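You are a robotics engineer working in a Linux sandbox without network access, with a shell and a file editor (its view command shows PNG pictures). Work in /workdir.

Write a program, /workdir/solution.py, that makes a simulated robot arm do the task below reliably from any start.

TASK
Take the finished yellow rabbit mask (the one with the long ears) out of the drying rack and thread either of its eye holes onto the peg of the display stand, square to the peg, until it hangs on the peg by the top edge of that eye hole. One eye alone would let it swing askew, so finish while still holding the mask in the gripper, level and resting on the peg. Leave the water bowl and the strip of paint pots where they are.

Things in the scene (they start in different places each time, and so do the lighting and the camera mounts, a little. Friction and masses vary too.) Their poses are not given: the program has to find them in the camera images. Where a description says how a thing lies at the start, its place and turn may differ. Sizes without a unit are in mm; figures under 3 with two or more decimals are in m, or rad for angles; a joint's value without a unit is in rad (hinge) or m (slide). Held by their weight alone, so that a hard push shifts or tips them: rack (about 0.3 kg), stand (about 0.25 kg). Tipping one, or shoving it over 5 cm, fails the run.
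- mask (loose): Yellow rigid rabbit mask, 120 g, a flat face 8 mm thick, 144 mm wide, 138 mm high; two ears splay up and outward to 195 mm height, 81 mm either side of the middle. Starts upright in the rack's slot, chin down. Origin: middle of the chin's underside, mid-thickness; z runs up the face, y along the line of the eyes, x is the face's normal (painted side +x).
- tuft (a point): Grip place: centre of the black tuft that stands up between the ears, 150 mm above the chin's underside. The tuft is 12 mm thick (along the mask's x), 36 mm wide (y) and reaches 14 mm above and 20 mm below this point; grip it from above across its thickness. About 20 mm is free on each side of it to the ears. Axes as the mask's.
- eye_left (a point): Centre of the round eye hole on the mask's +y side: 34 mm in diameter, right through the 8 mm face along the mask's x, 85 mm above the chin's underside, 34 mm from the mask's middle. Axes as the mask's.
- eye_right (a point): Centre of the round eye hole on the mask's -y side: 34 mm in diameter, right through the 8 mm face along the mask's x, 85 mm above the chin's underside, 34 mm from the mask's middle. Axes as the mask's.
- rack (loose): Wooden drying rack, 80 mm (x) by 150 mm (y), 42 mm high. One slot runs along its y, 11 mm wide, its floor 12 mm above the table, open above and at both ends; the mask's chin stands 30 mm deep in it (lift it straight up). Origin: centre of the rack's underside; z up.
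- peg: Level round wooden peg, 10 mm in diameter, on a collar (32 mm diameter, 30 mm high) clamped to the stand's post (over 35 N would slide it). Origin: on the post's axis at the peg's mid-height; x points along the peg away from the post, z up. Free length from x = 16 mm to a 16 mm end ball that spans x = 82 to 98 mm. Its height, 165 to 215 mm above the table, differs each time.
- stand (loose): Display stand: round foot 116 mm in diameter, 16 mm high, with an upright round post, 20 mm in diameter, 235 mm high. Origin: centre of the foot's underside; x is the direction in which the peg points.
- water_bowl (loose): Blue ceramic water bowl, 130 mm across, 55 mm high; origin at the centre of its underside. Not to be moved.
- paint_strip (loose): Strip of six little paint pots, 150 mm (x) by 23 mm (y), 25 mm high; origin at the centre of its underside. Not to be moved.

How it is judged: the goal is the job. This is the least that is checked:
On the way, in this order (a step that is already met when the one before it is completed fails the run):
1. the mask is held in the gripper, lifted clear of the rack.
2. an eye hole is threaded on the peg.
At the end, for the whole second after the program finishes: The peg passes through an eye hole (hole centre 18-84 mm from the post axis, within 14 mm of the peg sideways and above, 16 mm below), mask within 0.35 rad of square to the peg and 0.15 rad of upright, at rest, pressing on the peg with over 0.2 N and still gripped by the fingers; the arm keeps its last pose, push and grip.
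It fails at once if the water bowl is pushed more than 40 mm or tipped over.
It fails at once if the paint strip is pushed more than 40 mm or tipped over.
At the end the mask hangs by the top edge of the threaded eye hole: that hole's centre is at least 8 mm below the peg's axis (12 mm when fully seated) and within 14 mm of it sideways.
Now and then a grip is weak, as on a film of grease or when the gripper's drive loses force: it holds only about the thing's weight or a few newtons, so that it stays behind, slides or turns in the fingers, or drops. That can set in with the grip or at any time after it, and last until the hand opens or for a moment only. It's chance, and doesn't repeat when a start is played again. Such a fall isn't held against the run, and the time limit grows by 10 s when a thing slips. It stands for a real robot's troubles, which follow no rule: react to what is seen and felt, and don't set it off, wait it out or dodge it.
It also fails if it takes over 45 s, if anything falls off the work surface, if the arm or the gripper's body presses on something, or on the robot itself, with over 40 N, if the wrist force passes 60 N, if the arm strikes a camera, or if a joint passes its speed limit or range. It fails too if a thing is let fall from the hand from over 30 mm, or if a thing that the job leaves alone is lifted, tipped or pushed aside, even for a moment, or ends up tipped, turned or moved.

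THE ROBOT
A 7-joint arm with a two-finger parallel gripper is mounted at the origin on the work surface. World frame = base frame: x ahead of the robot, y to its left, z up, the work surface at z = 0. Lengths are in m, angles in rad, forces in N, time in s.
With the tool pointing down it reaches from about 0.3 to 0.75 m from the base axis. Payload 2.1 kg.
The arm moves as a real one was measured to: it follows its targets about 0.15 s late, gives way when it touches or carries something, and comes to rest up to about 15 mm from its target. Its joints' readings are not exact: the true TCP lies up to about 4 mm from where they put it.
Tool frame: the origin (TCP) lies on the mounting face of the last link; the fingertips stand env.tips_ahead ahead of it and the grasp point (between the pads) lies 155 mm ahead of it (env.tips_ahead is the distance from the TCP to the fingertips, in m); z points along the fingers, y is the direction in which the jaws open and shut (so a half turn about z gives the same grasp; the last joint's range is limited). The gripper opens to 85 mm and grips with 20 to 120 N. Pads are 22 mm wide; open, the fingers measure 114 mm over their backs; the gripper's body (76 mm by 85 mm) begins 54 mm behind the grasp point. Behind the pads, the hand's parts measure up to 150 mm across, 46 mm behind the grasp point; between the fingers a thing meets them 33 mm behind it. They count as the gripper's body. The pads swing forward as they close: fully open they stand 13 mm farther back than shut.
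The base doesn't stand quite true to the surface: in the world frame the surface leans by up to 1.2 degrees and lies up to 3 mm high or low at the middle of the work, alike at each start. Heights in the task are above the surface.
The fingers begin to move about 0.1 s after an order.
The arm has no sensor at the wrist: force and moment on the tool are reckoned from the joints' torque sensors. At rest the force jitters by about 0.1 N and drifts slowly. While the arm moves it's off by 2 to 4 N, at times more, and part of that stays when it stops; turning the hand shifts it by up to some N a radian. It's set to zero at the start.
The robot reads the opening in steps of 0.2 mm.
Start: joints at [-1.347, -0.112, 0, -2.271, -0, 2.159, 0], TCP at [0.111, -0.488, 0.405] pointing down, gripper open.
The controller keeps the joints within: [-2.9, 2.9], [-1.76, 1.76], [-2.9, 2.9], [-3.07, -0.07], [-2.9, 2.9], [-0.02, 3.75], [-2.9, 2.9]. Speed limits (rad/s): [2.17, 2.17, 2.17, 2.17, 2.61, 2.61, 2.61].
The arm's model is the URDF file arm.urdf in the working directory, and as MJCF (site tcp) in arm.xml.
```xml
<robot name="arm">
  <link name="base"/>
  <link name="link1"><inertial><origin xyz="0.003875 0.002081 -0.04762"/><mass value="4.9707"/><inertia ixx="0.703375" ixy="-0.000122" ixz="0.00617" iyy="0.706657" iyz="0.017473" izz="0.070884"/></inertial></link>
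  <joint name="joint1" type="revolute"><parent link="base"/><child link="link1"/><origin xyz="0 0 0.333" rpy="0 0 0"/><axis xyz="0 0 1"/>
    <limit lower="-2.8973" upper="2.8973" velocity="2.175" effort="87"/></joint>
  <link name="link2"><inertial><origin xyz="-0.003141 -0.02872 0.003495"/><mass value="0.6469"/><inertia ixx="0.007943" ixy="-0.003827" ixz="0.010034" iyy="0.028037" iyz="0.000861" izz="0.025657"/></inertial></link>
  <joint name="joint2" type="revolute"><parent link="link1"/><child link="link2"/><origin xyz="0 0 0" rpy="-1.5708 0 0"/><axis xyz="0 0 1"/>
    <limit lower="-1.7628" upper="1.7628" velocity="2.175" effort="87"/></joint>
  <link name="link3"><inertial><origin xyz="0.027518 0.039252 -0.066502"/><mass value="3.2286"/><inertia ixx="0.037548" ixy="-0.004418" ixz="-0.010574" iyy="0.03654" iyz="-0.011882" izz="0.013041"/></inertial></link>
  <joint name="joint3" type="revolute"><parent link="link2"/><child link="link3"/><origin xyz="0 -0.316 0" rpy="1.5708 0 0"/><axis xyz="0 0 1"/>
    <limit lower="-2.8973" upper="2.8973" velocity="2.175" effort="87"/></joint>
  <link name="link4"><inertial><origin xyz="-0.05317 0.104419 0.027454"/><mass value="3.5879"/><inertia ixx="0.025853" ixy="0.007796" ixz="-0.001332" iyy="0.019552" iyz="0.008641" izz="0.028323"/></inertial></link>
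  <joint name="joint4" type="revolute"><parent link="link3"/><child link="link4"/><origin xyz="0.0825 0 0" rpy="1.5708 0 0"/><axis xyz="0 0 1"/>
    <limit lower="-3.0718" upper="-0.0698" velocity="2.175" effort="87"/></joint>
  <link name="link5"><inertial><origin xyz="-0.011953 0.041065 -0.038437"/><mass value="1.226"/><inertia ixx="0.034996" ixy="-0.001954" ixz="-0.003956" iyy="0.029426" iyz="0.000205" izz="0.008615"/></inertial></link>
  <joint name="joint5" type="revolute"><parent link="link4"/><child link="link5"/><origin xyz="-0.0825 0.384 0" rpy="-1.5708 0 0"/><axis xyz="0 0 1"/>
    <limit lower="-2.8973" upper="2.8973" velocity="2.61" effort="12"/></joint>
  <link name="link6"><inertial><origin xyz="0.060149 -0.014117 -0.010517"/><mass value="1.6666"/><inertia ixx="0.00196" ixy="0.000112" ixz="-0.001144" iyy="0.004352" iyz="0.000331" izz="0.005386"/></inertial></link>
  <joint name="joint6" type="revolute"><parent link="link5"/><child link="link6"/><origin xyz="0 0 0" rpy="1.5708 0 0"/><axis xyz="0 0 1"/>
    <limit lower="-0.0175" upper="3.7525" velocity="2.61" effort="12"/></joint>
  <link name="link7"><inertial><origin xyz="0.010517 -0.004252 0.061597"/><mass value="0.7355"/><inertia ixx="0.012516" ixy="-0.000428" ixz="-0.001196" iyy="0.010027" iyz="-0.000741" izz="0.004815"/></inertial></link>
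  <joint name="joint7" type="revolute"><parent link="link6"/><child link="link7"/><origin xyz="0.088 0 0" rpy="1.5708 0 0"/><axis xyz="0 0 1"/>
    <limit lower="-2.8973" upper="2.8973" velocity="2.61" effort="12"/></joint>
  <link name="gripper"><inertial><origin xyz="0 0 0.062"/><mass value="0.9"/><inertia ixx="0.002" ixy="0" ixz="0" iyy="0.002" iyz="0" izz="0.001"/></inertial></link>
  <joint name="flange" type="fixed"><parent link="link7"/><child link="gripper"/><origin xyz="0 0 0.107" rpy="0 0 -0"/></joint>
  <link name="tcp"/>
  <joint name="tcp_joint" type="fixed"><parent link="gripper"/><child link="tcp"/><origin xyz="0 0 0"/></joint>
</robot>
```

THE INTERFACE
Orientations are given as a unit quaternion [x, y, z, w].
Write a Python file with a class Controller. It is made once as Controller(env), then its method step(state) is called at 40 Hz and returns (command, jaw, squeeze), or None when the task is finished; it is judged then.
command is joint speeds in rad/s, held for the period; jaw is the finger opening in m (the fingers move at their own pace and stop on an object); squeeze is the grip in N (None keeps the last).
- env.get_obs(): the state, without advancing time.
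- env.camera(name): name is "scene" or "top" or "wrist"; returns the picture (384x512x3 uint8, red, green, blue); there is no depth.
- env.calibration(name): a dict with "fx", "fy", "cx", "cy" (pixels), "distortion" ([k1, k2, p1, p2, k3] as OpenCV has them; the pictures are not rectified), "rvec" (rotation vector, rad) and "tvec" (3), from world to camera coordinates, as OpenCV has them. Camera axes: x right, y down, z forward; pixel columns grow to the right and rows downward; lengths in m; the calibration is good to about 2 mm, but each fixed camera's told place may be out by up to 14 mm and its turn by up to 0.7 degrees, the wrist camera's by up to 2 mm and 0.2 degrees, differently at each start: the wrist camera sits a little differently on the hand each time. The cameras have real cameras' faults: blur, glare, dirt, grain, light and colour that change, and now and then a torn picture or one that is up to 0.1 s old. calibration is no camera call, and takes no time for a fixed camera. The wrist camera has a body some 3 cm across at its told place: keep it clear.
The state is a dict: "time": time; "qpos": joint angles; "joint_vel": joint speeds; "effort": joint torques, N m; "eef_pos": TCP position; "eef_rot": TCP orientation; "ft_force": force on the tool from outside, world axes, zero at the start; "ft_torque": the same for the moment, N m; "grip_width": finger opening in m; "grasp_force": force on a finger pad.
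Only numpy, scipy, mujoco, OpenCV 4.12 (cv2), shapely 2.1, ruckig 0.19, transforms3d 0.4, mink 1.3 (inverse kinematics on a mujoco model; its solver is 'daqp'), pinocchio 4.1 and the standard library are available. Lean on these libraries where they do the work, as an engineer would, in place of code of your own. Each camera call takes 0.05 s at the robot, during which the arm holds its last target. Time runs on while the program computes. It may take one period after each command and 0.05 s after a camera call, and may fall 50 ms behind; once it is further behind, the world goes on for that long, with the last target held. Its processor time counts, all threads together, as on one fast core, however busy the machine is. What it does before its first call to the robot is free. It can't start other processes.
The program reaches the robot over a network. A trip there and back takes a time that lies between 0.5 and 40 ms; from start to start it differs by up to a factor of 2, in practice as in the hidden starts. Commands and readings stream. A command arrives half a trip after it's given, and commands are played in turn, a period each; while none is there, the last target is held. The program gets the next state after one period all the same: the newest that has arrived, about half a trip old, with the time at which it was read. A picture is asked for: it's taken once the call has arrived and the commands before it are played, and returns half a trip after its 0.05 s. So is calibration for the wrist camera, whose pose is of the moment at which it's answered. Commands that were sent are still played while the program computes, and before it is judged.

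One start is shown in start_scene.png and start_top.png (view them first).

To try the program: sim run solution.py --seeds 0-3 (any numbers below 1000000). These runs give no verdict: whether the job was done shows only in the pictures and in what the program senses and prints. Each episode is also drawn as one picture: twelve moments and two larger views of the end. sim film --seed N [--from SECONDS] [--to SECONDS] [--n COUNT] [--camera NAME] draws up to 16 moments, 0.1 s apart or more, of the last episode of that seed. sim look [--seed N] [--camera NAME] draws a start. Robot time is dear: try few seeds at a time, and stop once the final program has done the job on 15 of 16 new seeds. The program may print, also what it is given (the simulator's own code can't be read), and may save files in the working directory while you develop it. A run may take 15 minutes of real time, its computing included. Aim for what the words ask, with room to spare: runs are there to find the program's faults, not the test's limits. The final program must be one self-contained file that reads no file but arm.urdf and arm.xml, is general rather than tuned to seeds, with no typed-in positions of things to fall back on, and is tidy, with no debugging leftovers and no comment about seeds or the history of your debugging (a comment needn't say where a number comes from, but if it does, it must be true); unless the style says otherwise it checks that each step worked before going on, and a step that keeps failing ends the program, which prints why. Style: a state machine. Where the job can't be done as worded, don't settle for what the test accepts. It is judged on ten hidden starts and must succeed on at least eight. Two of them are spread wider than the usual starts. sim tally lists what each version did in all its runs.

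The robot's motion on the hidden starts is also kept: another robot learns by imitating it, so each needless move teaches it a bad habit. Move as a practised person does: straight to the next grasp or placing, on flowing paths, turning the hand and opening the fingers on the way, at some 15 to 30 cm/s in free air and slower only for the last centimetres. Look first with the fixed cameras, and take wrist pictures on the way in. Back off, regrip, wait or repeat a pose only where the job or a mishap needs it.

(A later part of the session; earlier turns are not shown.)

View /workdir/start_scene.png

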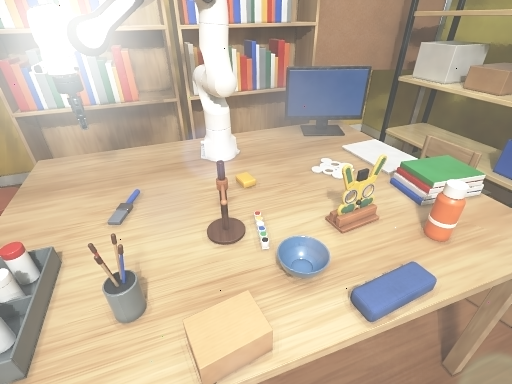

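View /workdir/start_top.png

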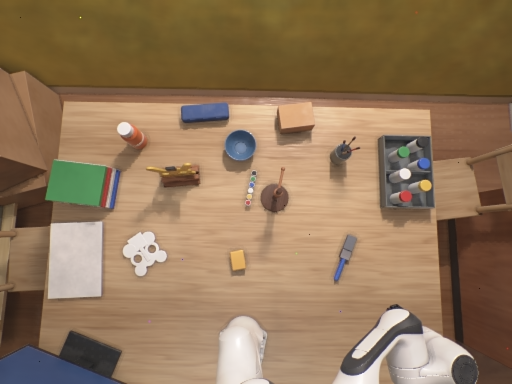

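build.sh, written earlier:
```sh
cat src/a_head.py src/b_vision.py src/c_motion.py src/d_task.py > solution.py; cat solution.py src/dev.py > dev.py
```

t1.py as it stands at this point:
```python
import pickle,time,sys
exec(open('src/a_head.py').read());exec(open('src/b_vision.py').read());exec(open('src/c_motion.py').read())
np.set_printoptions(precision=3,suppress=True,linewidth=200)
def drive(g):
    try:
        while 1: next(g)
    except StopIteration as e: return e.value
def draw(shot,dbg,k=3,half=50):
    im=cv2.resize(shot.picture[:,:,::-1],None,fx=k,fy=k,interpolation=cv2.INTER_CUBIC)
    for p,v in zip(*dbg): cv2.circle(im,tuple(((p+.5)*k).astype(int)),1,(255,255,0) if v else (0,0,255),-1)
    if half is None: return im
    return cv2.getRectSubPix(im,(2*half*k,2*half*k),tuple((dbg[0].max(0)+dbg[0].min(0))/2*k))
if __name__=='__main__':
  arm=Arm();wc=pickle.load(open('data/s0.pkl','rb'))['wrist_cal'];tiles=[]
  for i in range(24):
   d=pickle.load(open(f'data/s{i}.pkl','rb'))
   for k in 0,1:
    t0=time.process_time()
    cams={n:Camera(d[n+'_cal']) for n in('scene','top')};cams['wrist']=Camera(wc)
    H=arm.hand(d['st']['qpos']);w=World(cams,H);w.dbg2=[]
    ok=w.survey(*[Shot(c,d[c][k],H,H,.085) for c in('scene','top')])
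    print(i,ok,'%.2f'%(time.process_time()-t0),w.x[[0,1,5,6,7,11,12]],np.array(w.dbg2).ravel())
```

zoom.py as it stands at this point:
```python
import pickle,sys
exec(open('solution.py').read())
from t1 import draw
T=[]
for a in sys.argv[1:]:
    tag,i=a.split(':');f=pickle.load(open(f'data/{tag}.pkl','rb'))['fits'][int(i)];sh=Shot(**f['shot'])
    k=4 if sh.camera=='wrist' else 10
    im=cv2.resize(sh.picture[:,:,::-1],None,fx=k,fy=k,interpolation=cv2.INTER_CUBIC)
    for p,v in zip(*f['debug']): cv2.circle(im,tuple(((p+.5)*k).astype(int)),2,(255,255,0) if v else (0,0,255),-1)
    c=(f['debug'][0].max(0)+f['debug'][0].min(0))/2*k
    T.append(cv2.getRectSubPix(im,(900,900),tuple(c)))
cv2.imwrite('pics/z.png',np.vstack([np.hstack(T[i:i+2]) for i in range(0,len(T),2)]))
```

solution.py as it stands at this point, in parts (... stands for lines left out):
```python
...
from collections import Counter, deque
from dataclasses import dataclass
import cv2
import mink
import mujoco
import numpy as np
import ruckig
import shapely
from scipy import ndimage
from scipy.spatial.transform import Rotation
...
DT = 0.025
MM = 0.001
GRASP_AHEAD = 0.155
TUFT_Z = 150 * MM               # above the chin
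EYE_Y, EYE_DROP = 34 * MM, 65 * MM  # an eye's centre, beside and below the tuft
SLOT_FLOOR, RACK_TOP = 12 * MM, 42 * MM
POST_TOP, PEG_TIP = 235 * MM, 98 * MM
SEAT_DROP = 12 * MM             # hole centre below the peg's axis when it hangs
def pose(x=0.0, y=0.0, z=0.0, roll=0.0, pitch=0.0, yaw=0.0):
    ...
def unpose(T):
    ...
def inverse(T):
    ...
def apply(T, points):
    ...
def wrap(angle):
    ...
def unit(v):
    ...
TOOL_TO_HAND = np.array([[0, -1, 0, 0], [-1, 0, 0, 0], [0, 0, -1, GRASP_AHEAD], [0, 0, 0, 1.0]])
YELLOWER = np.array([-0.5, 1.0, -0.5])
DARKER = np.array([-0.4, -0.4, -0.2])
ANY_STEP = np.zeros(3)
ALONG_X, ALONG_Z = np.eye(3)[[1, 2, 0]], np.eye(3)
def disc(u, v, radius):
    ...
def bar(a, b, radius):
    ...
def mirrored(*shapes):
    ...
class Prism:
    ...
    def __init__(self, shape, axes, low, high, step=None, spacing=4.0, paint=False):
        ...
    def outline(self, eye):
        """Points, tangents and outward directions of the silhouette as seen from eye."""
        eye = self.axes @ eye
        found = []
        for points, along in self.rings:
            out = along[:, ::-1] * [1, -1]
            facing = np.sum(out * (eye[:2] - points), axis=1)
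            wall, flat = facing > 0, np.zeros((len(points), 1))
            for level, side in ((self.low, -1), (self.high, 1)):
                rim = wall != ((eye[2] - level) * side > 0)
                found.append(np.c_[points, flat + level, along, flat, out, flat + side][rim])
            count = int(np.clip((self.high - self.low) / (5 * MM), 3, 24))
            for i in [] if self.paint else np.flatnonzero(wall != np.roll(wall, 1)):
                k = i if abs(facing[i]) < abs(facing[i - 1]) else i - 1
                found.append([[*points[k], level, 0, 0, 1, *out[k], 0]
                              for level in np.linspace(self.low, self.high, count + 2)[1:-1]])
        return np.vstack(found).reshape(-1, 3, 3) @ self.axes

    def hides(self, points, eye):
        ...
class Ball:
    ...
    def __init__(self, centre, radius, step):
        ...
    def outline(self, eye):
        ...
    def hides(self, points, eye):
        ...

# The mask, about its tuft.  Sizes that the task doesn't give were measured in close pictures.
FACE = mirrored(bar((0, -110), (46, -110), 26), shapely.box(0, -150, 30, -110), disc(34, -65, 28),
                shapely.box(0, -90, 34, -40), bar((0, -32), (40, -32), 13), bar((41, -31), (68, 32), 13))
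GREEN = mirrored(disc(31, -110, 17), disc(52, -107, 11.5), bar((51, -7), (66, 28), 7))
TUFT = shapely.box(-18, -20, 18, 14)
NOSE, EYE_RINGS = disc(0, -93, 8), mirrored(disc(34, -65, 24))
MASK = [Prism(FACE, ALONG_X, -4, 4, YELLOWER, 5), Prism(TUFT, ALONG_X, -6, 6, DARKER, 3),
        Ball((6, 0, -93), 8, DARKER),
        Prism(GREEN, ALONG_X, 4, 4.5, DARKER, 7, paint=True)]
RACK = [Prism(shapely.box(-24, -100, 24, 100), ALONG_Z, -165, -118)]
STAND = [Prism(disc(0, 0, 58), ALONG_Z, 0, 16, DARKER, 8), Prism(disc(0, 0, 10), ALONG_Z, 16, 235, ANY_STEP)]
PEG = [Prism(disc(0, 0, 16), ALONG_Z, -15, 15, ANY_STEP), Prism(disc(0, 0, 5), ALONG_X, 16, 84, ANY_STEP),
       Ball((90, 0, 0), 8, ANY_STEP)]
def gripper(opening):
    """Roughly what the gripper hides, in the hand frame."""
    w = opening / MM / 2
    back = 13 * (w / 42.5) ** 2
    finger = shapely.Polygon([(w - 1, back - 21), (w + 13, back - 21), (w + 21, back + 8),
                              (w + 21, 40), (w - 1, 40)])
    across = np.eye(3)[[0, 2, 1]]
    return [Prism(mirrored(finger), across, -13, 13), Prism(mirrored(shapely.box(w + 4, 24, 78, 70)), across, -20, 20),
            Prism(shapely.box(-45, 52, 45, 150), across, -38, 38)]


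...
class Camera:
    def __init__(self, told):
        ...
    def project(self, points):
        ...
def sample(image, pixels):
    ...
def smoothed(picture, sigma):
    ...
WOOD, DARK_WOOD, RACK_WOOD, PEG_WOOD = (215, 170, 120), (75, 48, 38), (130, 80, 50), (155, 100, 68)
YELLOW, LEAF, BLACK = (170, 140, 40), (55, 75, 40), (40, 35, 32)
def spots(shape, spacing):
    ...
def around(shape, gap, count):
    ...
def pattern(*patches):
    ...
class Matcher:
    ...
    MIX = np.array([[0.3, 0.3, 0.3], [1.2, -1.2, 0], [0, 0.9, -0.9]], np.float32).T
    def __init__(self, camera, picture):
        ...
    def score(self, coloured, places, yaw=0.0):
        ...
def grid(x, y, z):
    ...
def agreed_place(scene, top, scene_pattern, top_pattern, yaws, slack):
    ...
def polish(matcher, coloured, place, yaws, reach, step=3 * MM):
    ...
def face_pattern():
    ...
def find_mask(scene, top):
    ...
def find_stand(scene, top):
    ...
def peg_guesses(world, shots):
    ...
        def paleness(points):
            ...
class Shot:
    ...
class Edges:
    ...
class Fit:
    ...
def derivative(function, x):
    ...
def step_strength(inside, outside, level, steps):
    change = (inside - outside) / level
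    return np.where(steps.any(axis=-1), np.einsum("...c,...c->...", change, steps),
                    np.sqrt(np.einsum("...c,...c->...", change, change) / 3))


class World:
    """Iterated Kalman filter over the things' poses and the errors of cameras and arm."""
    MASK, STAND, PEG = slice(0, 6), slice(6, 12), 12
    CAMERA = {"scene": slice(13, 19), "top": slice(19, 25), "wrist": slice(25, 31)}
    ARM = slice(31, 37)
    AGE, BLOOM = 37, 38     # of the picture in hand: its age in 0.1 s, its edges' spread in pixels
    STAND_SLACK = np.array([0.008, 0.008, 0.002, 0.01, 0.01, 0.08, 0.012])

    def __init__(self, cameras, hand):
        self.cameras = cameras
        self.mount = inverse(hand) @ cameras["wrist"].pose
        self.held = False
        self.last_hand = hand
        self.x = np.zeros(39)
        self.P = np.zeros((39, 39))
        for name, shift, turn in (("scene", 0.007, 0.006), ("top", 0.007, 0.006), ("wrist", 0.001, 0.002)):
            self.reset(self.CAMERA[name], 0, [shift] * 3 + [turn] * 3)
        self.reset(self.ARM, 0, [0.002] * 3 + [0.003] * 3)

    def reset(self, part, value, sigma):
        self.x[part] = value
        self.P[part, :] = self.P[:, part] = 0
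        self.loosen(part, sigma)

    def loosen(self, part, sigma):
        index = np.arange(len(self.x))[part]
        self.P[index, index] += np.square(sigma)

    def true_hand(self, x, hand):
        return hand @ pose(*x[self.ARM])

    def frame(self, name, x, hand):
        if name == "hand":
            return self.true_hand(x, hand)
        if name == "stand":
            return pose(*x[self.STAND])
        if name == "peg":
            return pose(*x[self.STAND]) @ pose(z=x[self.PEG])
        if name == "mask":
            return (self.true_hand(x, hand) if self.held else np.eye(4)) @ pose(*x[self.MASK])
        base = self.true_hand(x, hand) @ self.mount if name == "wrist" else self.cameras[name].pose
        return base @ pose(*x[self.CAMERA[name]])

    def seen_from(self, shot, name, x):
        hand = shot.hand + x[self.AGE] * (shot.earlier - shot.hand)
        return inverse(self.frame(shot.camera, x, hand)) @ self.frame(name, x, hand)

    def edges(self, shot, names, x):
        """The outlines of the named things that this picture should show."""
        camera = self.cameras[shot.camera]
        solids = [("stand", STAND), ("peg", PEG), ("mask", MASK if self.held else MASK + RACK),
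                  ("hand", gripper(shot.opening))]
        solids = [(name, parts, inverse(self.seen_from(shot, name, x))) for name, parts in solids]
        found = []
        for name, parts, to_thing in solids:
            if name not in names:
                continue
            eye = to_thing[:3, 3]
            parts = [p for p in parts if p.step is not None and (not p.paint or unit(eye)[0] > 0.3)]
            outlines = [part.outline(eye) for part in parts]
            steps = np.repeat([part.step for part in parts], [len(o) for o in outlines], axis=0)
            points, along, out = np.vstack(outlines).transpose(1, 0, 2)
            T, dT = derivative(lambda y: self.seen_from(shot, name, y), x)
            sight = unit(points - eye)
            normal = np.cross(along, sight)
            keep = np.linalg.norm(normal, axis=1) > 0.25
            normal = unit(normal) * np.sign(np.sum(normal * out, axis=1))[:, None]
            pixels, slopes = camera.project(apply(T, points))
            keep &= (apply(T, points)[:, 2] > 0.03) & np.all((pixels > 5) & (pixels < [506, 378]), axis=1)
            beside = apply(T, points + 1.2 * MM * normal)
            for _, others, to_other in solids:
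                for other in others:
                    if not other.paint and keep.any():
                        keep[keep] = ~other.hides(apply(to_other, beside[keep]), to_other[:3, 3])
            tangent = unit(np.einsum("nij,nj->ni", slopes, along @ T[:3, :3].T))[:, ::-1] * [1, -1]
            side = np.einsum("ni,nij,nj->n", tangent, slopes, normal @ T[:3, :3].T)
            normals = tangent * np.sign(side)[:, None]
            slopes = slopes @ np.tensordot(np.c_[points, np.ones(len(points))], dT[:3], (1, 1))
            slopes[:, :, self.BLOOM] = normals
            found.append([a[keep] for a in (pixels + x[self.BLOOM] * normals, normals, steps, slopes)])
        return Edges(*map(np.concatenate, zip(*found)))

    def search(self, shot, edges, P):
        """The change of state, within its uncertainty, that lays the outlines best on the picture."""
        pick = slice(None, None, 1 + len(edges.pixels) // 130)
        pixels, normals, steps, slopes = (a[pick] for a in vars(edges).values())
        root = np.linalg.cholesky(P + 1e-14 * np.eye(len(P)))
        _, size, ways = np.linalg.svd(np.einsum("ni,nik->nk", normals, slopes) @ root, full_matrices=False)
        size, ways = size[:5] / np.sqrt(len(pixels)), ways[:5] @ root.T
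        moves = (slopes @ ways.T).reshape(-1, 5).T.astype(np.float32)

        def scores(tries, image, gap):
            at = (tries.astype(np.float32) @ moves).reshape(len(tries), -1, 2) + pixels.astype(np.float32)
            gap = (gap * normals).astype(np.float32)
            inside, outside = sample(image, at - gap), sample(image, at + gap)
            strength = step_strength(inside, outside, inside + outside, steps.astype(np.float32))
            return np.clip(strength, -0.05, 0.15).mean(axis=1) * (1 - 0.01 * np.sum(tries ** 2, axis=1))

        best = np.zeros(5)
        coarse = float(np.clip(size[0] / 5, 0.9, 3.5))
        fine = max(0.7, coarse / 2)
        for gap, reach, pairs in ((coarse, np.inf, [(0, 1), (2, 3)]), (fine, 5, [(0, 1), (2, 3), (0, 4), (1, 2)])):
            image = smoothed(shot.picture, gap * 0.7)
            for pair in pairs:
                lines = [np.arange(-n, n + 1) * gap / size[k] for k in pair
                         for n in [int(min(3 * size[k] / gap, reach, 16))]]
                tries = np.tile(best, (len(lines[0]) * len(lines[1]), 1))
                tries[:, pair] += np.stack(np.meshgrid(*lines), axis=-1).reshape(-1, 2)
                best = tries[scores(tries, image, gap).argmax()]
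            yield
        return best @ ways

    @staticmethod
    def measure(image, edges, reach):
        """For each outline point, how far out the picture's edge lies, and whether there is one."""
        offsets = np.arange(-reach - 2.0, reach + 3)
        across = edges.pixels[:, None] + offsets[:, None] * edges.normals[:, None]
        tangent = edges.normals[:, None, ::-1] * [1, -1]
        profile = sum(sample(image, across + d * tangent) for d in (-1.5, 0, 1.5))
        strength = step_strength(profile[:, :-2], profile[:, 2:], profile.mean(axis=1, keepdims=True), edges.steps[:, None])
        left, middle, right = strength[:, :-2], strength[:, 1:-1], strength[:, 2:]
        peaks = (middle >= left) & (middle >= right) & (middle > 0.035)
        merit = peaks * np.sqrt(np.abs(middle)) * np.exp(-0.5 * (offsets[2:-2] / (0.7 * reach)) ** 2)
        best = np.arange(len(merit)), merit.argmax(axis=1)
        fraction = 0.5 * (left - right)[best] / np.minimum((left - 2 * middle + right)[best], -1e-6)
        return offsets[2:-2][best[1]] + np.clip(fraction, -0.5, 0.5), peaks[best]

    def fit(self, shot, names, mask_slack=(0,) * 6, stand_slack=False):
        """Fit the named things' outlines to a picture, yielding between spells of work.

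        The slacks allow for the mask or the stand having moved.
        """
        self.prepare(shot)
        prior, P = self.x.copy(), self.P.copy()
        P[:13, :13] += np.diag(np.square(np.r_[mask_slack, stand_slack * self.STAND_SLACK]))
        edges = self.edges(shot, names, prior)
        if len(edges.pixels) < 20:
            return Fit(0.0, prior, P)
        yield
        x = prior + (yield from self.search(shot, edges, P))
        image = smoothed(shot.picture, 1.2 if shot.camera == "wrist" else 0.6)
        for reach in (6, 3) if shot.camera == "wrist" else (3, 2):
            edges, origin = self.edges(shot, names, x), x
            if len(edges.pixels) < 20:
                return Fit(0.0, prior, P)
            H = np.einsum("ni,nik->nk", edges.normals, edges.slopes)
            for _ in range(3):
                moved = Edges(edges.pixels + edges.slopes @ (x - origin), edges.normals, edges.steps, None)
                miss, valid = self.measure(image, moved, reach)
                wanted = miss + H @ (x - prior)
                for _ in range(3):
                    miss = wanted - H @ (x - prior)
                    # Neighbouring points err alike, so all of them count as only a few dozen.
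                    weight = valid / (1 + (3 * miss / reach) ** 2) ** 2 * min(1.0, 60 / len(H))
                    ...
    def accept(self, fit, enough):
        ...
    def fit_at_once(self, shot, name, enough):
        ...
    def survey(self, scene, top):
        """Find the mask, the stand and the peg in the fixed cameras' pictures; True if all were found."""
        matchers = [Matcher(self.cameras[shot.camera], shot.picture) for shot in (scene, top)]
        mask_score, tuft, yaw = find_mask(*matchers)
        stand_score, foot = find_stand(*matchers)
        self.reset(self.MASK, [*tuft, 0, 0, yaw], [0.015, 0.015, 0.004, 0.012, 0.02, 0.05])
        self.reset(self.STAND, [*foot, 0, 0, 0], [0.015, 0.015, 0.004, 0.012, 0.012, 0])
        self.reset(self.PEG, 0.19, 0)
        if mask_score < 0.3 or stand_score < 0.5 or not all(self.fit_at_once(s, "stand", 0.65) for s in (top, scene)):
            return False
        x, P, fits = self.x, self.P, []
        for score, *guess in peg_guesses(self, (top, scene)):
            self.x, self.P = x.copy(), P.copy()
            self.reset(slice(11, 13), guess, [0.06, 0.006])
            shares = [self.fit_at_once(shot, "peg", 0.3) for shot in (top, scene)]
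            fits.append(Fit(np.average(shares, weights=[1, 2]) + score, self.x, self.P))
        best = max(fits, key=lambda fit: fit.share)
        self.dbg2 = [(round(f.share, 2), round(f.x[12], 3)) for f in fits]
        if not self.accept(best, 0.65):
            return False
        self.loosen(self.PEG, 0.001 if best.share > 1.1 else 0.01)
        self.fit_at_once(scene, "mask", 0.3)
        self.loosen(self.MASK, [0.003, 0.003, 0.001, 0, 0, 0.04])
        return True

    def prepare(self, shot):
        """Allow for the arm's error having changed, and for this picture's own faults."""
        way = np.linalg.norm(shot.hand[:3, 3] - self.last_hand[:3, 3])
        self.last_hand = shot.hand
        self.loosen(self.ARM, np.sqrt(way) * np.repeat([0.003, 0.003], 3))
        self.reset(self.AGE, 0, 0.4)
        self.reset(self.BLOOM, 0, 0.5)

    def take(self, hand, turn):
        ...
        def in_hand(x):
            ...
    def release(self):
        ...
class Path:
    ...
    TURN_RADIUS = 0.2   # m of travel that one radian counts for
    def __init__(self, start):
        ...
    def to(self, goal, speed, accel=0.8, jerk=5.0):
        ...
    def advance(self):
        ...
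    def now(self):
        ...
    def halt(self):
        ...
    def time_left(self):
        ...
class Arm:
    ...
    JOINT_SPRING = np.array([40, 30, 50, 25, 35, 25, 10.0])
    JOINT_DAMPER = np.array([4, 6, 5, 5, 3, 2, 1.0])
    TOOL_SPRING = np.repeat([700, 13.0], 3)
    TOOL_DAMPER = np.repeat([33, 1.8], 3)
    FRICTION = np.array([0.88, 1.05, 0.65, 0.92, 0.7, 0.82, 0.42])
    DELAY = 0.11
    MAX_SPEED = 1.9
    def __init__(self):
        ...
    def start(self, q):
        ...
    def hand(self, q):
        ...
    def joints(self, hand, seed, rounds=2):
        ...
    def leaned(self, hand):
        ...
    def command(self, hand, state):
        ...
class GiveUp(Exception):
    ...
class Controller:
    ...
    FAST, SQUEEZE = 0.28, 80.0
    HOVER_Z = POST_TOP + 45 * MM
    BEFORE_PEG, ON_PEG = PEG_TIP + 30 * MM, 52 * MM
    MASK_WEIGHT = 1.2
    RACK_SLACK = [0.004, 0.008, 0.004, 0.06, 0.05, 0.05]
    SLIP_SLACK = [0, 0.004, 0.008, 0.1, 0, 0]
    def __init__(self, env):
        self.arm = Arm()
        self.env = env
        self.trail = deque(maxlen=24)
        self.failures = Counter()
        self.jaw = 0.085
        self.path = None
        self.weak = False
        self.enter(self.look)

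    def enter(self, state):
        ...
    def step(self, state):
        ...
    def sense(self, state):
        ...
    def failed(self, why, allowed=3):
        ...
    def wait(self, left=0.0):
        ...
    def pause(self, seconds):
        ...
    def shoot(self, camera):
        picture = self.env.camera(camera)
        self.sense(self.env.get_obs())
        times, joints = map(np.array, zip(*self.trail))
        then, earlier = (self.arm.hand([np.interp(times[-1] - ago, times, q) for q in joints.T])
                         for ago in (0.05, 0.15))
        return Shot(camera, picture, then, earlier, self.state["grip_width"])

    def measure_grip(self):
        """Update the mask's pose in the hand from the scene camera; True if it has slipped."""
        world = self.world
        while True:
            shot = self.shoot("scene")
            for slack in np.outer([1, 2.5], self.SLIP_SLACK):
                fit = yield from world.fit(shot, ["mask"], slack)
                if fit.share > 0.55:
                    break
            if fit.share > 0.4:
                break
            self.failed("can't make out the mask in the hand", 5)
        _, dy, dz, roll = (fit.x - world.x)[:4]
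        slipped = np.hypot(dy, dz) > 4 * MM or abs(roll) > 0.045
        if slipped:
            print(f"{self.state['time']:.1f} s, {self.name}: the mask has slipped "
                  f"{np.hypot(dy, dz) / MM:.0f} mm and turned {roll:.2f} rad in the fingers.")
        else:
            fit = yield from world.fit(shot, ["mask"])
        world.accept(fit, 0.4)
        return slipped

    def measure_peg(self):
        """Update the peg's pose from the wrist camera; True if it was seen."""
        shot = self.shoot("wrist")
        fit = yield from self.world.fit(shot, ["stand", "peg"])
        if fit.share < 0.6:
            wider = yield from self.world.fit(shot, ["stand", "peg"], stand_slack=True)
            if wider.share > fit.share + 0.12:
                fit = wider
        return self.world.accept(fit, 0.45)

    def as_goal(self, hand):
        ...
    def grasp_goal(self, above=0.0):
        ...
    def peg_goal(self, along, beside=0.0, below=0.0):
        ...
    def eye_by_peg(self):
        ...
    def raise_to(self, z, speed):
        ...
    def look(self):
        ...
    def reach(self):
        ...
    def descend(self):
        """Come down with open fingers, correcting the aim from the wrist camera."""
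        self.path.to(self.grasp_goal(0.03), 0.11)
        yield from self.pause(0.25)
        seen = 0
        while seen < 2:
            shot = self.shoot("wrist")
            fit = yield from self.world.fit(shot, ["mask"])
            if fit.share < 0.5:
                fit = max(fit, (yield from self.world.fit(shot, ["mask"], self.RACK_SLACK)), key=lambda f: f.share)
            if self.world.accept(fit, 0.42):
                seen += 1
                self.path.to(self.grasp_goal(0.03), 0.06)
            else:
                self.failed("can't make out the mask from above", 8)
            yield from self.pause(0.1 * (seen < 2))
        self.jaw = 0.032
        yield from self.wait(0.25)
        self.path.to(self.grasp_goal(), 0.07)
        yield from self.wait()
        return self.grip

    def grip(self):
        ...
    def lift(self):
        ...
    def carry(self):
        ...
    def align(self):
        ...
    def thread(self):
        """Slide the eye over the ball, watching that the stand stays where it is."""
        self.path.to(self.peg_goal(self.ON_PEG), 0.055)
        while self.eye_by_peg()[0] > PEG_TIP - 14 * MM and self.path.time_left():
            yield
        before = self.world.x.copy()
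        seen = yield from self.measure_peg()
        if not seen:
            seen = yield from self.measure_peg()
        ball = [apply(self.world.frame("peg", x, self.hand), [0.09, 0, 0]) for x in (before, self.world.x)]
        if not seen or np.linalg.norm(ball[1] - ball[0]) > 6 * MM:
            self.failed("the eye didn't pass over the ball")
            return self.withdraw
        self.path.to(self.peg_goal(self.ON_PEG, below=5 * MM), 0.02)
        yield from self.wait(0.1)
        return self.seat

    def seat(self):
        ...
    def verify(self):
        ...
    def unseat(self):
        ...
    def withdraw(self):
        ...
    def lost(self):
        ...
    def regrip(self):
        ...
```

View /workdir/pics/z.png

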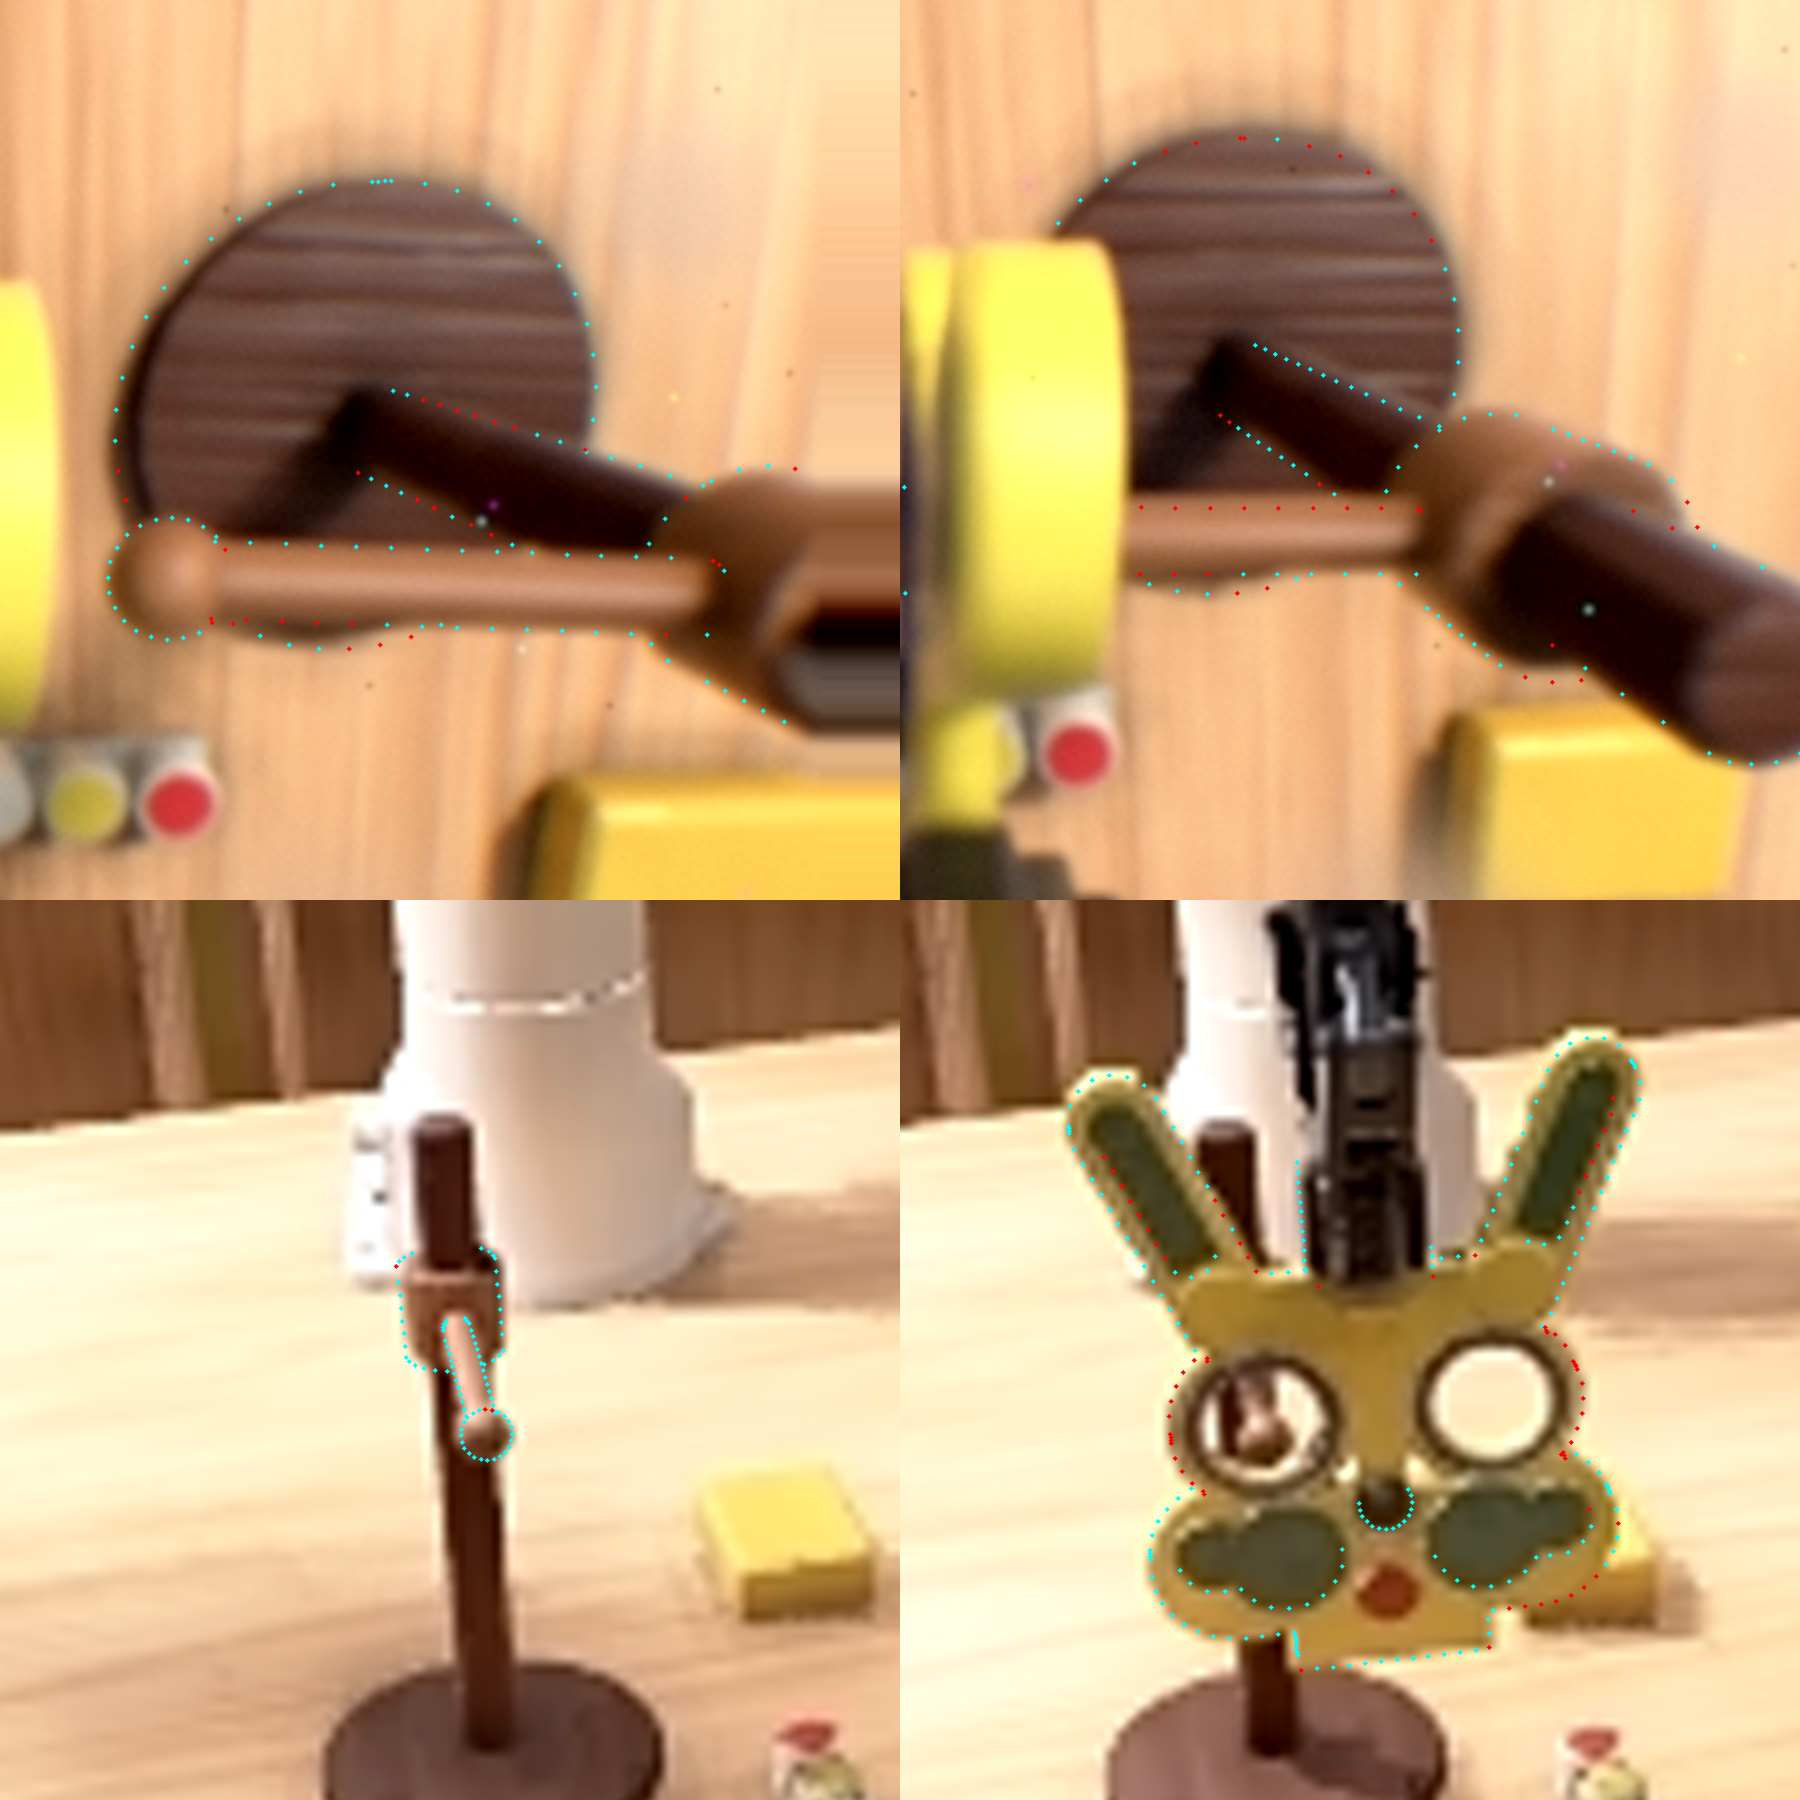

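```bash
cd /workdir; python - <<'E'
s=open('src/b_vision.py').read()
a=s.index("    def search(");b=s.index("    @staticmethod\n    def measure")
s=s[:a]+'''    @staticmethod
    def search(shot, edges, P):
        """The change of state, within its uncertainty, that lays the outlines best on the picture.

        A beam search over the few ways in which that uncertainty moves the outlines most.
        """
        pick = slice(None, None, 1 + len(edges.pixels) // 110)
        pixels, normals, steps, slopes = (a[pick].astype(np.float32) for a in vars(edges).values())
        root = 1.4 * np.linalg.cholesky(P + 1e-12 * np.eye(len(P)))
        _, size, ways = np.linalg.svd(slopes.reshape(-1, len(P)) @ root, full_matrices=False)
        size, ways = size[:6] / np.sqrt(len(pixels)), ways[:6] @ root.T
        moves = (slopes @ ways.T).reshape(-1, 6).T.astype(np.float32)

        def scores(tries, image, gap):
            at = (tries.astype(np.float32) @ moves).reshape(len(tries), -1, 2) + pixels
            inside, outside = sample(image, at - gap * normals), sample(image, at + gap * normals)
            strength = step_strength(inside, outside, inside + outside, steps)
            return np.clip(strength, -0.05, 0.15).mean(axis=1) * (1 - 0.012 * np.sum(tries ** 2, axis=1))

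        beam = np.zeros((1, 6))
        coarse = float(np.clip(size[0] / 5, 0.9, 4.0))
        fine = max(0.7, coarse / 2)
        for gap, rounds in ((coarse, [((0, 1), 14, 5), ((2, 3), 3, 4)]),
                            (fine, [((0, 1), 2, 4), ((2, 3), 2, 3), ((4, 5), 2, 2), ((0, 1), 2, 1)])):
            image = smoothed(shot.picture, gap * 0.7)
            for pair, reach, keep in rounds:
                lines = [np.arange(-n, n + 1) * gap / size[k] for k in pair
                         for n in [int(min(2.7 * size[k] / gap, reach))]]
                tries = np.tile(beam[:, None, None], (1, len(lines[1]), len(lines[0]), 1))
                tries[..., pair] += np.stack(np.meshgrid(*lines), axis=-1)
                score = scores(tries.reshape(-1, 6), image, gap).reshape(tries.shape[:3])
                peaks = score == ndimage.maximum_filter(score, (1, 3, 3))
                beam = tries[peaks][np.argsort(-score[peaks])[:keep]]
        yield
        return beam[0] @ ways

'''+s[b:]
s=s.replace('''            beside = apply(T, points + 1.2 * MM * normal)
''','''            beside = apply(T, points + 1.2 * MM * normal + np.outer(painted, [2 * MM, 0, 0]))
''')
s=s.replace('''            steps = np.repeat([part.step for part in parts], [len(o) for o in outlines], axis=0)
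''','''            counts = [len(outline) for outline in outlines]
            steps = np.repeat([part.step for part in parts], counts, axis=0)
            painted = np.repeat([part.paint for part in parts], counts)
''')
s=s.replace('''        return Edges(*map(np.concatenate, zip(*found)))
''','''        found = [np.concatenate(a) for a in zip(*found)]
        # Thin the points out where they crowd in the picture.
        cells = np.c_[found[0] / (6 if shot.camera == "wrist" else 2), 1.4 * found[1]].round()
        even = np.sort(np.unique(cells, axis=0, return_index=True)[1])
        return Edges(*(a[even] for a in found))
''')
s=s.replace("Prism(FACE, ALONG_X, -4, 4, YELLOWER, 5)","Prism(FACE, ALONG_X, -4, 4, YELLOWER, 4)")
s=s.replace("(self.high - self.low) / (5 * MM), 3, 24)","(self.high - self.low) / (4 * MM), 4, 30)")
s=s.replace("Prism(shapely.box(-45, 52, 45, 150), across, -38, 38)","Prism(shapely.box(-45, 80, 45, 150), across, -38, 38)")
s=s.replace('''        matchers = [Matcher''','''        self.first_scene = scene
        matchers = [Matcher''')
open('src/b_vision.py','w').write(s)
s=open('src/d_task.py').read()
s=s.replace('''            if wider.share > fit.share + 0.12:
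                fit = wider
        return self.world.accept(fit, 0.45)
''','''            if self.world.accept(wider, max(0.55, fit.share + 0.12)):
                if not self.near_peg:
                    self.world.accept((yield from self.world.fit(self.world.first_scene, ["stand", "peg"])), 0.75)
                return True
        return self.world.accept(fit, 0.45)
''')
s=s.replace("        self.weak = False\n        self.enter","        self.weak = self.near_peg = False\n        self.enter")
s=s.replace("        self.path.to(self.peg_goal(self.ON_PEG), 0.055)\n","        self.path.to(self.peg_goal(self.ON_PEG), 0.055)\n        self.near_peg = True\n")
open('src/d_task.py','w').write(s)
s=open('src/b_vision.py').read()
s=s.replace('''        way = np.linalg.norm(shot.hand[:3, 3] - self.last_hand[:3, 3])
        self.last_hand = shot.hand
        self.loosen(self.ARM, np.sqrt(way) * np.repeat([0.003, 0.003], 3))
''','''        if shot is not self.first_scene:
            way = np.linalg.norm(shot.hand[:3, 3] - self.last_hand[:3, 3])
            self.last_hand = shot.hand
            self.loosen(self.ARM, np.sqrt(way) * np.repeat([0.003, 0.003], 3))
''')
open('src/b_vision.py','w').write(s)
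E
cat > replay.py <<'E'
import pickle,sys,time,os,io,contextlib
src=open('solution.py').read()
for a in sys.argv[1:]:
    if '=>' in a:
        o,n=a.split('=>');assert o in src,o;src=src.replace(o,n)
exec(src)
np.set_printoptions(precision=1,suppress=True,linewidth=220)
from multiprocessing import Pool
def drive(g):
    try:
        while 1: next(g)
    except StopIteration as e: return e.value
_fit=World.fit;FITS=[];C=[]
def fit(self,shot,names,*a,**k):
    self.debug=None;r=yield from _fit(self,shot,names,*a,**k)
    FITS.append(dict(shot=dict(vars(shot)),names=names,r=(r.share,r.x.copy(),r.P.copy()),debug=self.debug,t=C[0].state['time'],state=C[0].name));return r
World.fit=fit
def replay(tag):
    d=pickle.load(open(f'data/{tag}.pkl','rb'));c=Controller(None);C[:]=[c];FITS.clear();c.state={'time':0}
    cams={}
    for n,v in d['cams'].items(): cams[n]=Camera.__new__(Camera);vars(cams[n]).update(v)
    shots=[]
    for f in d['fits']:
        if not any(f['shot']['picture'] is s[1].picture for s in shots): shots.append((f['state'],Shot(**f['shot']),f['t'],f['names']))
    L=d['log'];S=[l for l in L if l['name'] in('seat','verify')];fz=np.array([l['st']['ft_force'][2] for l in S]);base=np.median(fz[:14])
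    k=[i for i in range(8,len(fz)-3) if fz[i:i+3].min()>base+1.3][0];contact=S[k]['hand']
    c.world=w=World(cams,shots[0][1].hand);lk=[s[1] for s in shots if s[0]=='look'];ok=w.survey(lk[-1],lk[-2]);c.side=d['side'];c.turn=0 if c.side>0 else np.pi
    out=[];n0=len(FITS);msg=io.StringIO()
    for st,sh,t,names in shots:
        if st=='look' or (t>S[k]['st']['time']+1 and st not in('seat','verify')): 
            if st=='look': continue
            break
        c.name=st;c.state={'time':t};q=[sh];c.shoot=lambda cam:q.pop()
        if st=='thread': c.near_peg=True
        with contextlib.redirect_stdout(msg):
          try:
            if st=='descend': drive(c.measure_mask())
            else:
                if not w.held: w.take([l for l in L if l['name']=='lift'][0]['hand'],c.turn)
                drive(c.measure_grip() if sh.camera=='scene' else c.measure_peg())
          except IndexError: print('RETRY')
        if st in('align','thread','verify','carry'): c.hand=contact;out.append((st,c.eye_by_peg()[1:]*1000-[0,12]))
    d['fits']=FITS;pickle.dump(d,open(f'data/x{tag}.pkl','wb'))
    al=[o[1] for o in out if o[0]=='align'][-1]
    return al,'%-5s'%tag+' '.join(str(o[1]) for o in out[:5])+' hand%s '%(w.x[1:4]*1000)+' '.join(f['shot']['camera'][0]+'%d'%(100*f['r'][0]) for f in FITS[n0:n0+12])+' '+msg.getvalue().replace('\n','|')
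tags=[a for a in sys.argv[1:] if '=>' not in a] or open('tags').read().split()
R=Pool(4).map(replay,tags)
if not os.environ.get('Q'):
  for r in R: print(r[1])
A=np.array([r[0] for r in R]);print('mean',A.mean(0),'sd',A.std(0),'max',np.abs(A).max(0))
E
python - <<'E'
s=open('src/d_task.py').read()
s=s.replace('''            shot = self.shoot("wrist")
            fit = yield from self.world.fit(shot, ["mask"])
            if fit.share < 0.5:
                fit = max(fit, (yield from self.world.fit(shot, ["mask"], self.RACK_SLACK)), key=lambda f: f.share)
            if self.world.accept(fit, 0.42):
''','''            if (yield from self.measure_mask()):
''')
s=s.replace('''    def measure_grip(self):''','''    def measure_mask(self):
        """Update the pose of the mask in the rack from the wrist camera; True if it was seen."""
        shot = self.shoot("wrist")
        fit = yield from self.world.fit(shot, ["mask"])
        if fit.share < 0.6:
            wider = yield from self.world.fit(shot, ["mask"], self.RACK_SLACK)
            if wider.share > fit.share + 0.08:
                fit = wider
        return self.world.accept(fit, 0.5)

    def measure_grip(self):''')
open('src/d_task.py','w').write(s)
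E
echo r0 r2 r8 r10 r12 r14 r16 r21 > tags; sh build.sh; export OMP_NUM_THREADS=1; python replay.py
```

```text
r0   [0.9 1.2] [1.  1.1] [-0.   1.2] [0.  1.1] [0.2 0.9] hand[-0.4  1.1  4.5] w76 w76 s53 s55 s51 w69 s83 s84 w72 w77 s84 s86 
r2   [-3.4  1.7] [-1.1  1. ] [-1.   1.3] [0.1 1.6] [0.3 1.4] hand[-0.2  2.2  3. ] w85 w76 s76 s79 w70 s84 s85 w70 w67 s79 s82 
r8   [0.3 7.5] [2.7 2.7] [2.8 3. ] [2.6 2.9] hand[-1.4  6.8  5.9] w85 w80 s73 s72 w56 w63 s75 w68 w73 s72 s71 s72 9.3 s, align: the mask has slipped 5 mm and turned 0.00 rad in the fingers.|
r10  [-0.3  2.4] [ 0.5 -0.1] [-1.3  1.4] [-1.2  1.4] [-0.2  1.2] hand[ 0.2  5.  -1.1] w88 w86 s80 s81 w76 s86 s88 w86 w90 s75 s76 s75 
r12  [-2.1 -7.5] [-2.1 -5.4] [-3.5  3.5] [-4.   3.3] [-4.6  3. ] hand[ 0.3  0.6 -3. ] w84 w78 s87 s88 w50 w55 s82 s82 w43 w79 s89 w79 
r14  [-5. -2.] [-6.8 -2.6] [-7.7 -2.4] [-7.6 -2.6] [-7.7 -2.9] hand[ 7.5 -3.3  7.5] w84 w75 s83 s80 w71 s60 s59 w84 w80 s81 s82 
r16  [-2.5  4.1] [-2.4  3. ] [-3.   2.9] [-2.7  2.6] [-2.7  2. ] hand[2.9 0.3 4. ] w76 w86 s77 s76 w75 s79 s74 w78 w82 s81 s77 
r21  [0.5 1.4] [ 1.1 -0.3] [-0.1  0.8] [0.9 0.9] [0.8 0.4] hand[ 0.4  1.2 -1.3] w77 w81 s69 s72 w60 s84 s79 w78 w81 s77 s74 s75 
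mean [-1.7  1.5] sd [2.9 1.7] max [7.7 3.5]
```

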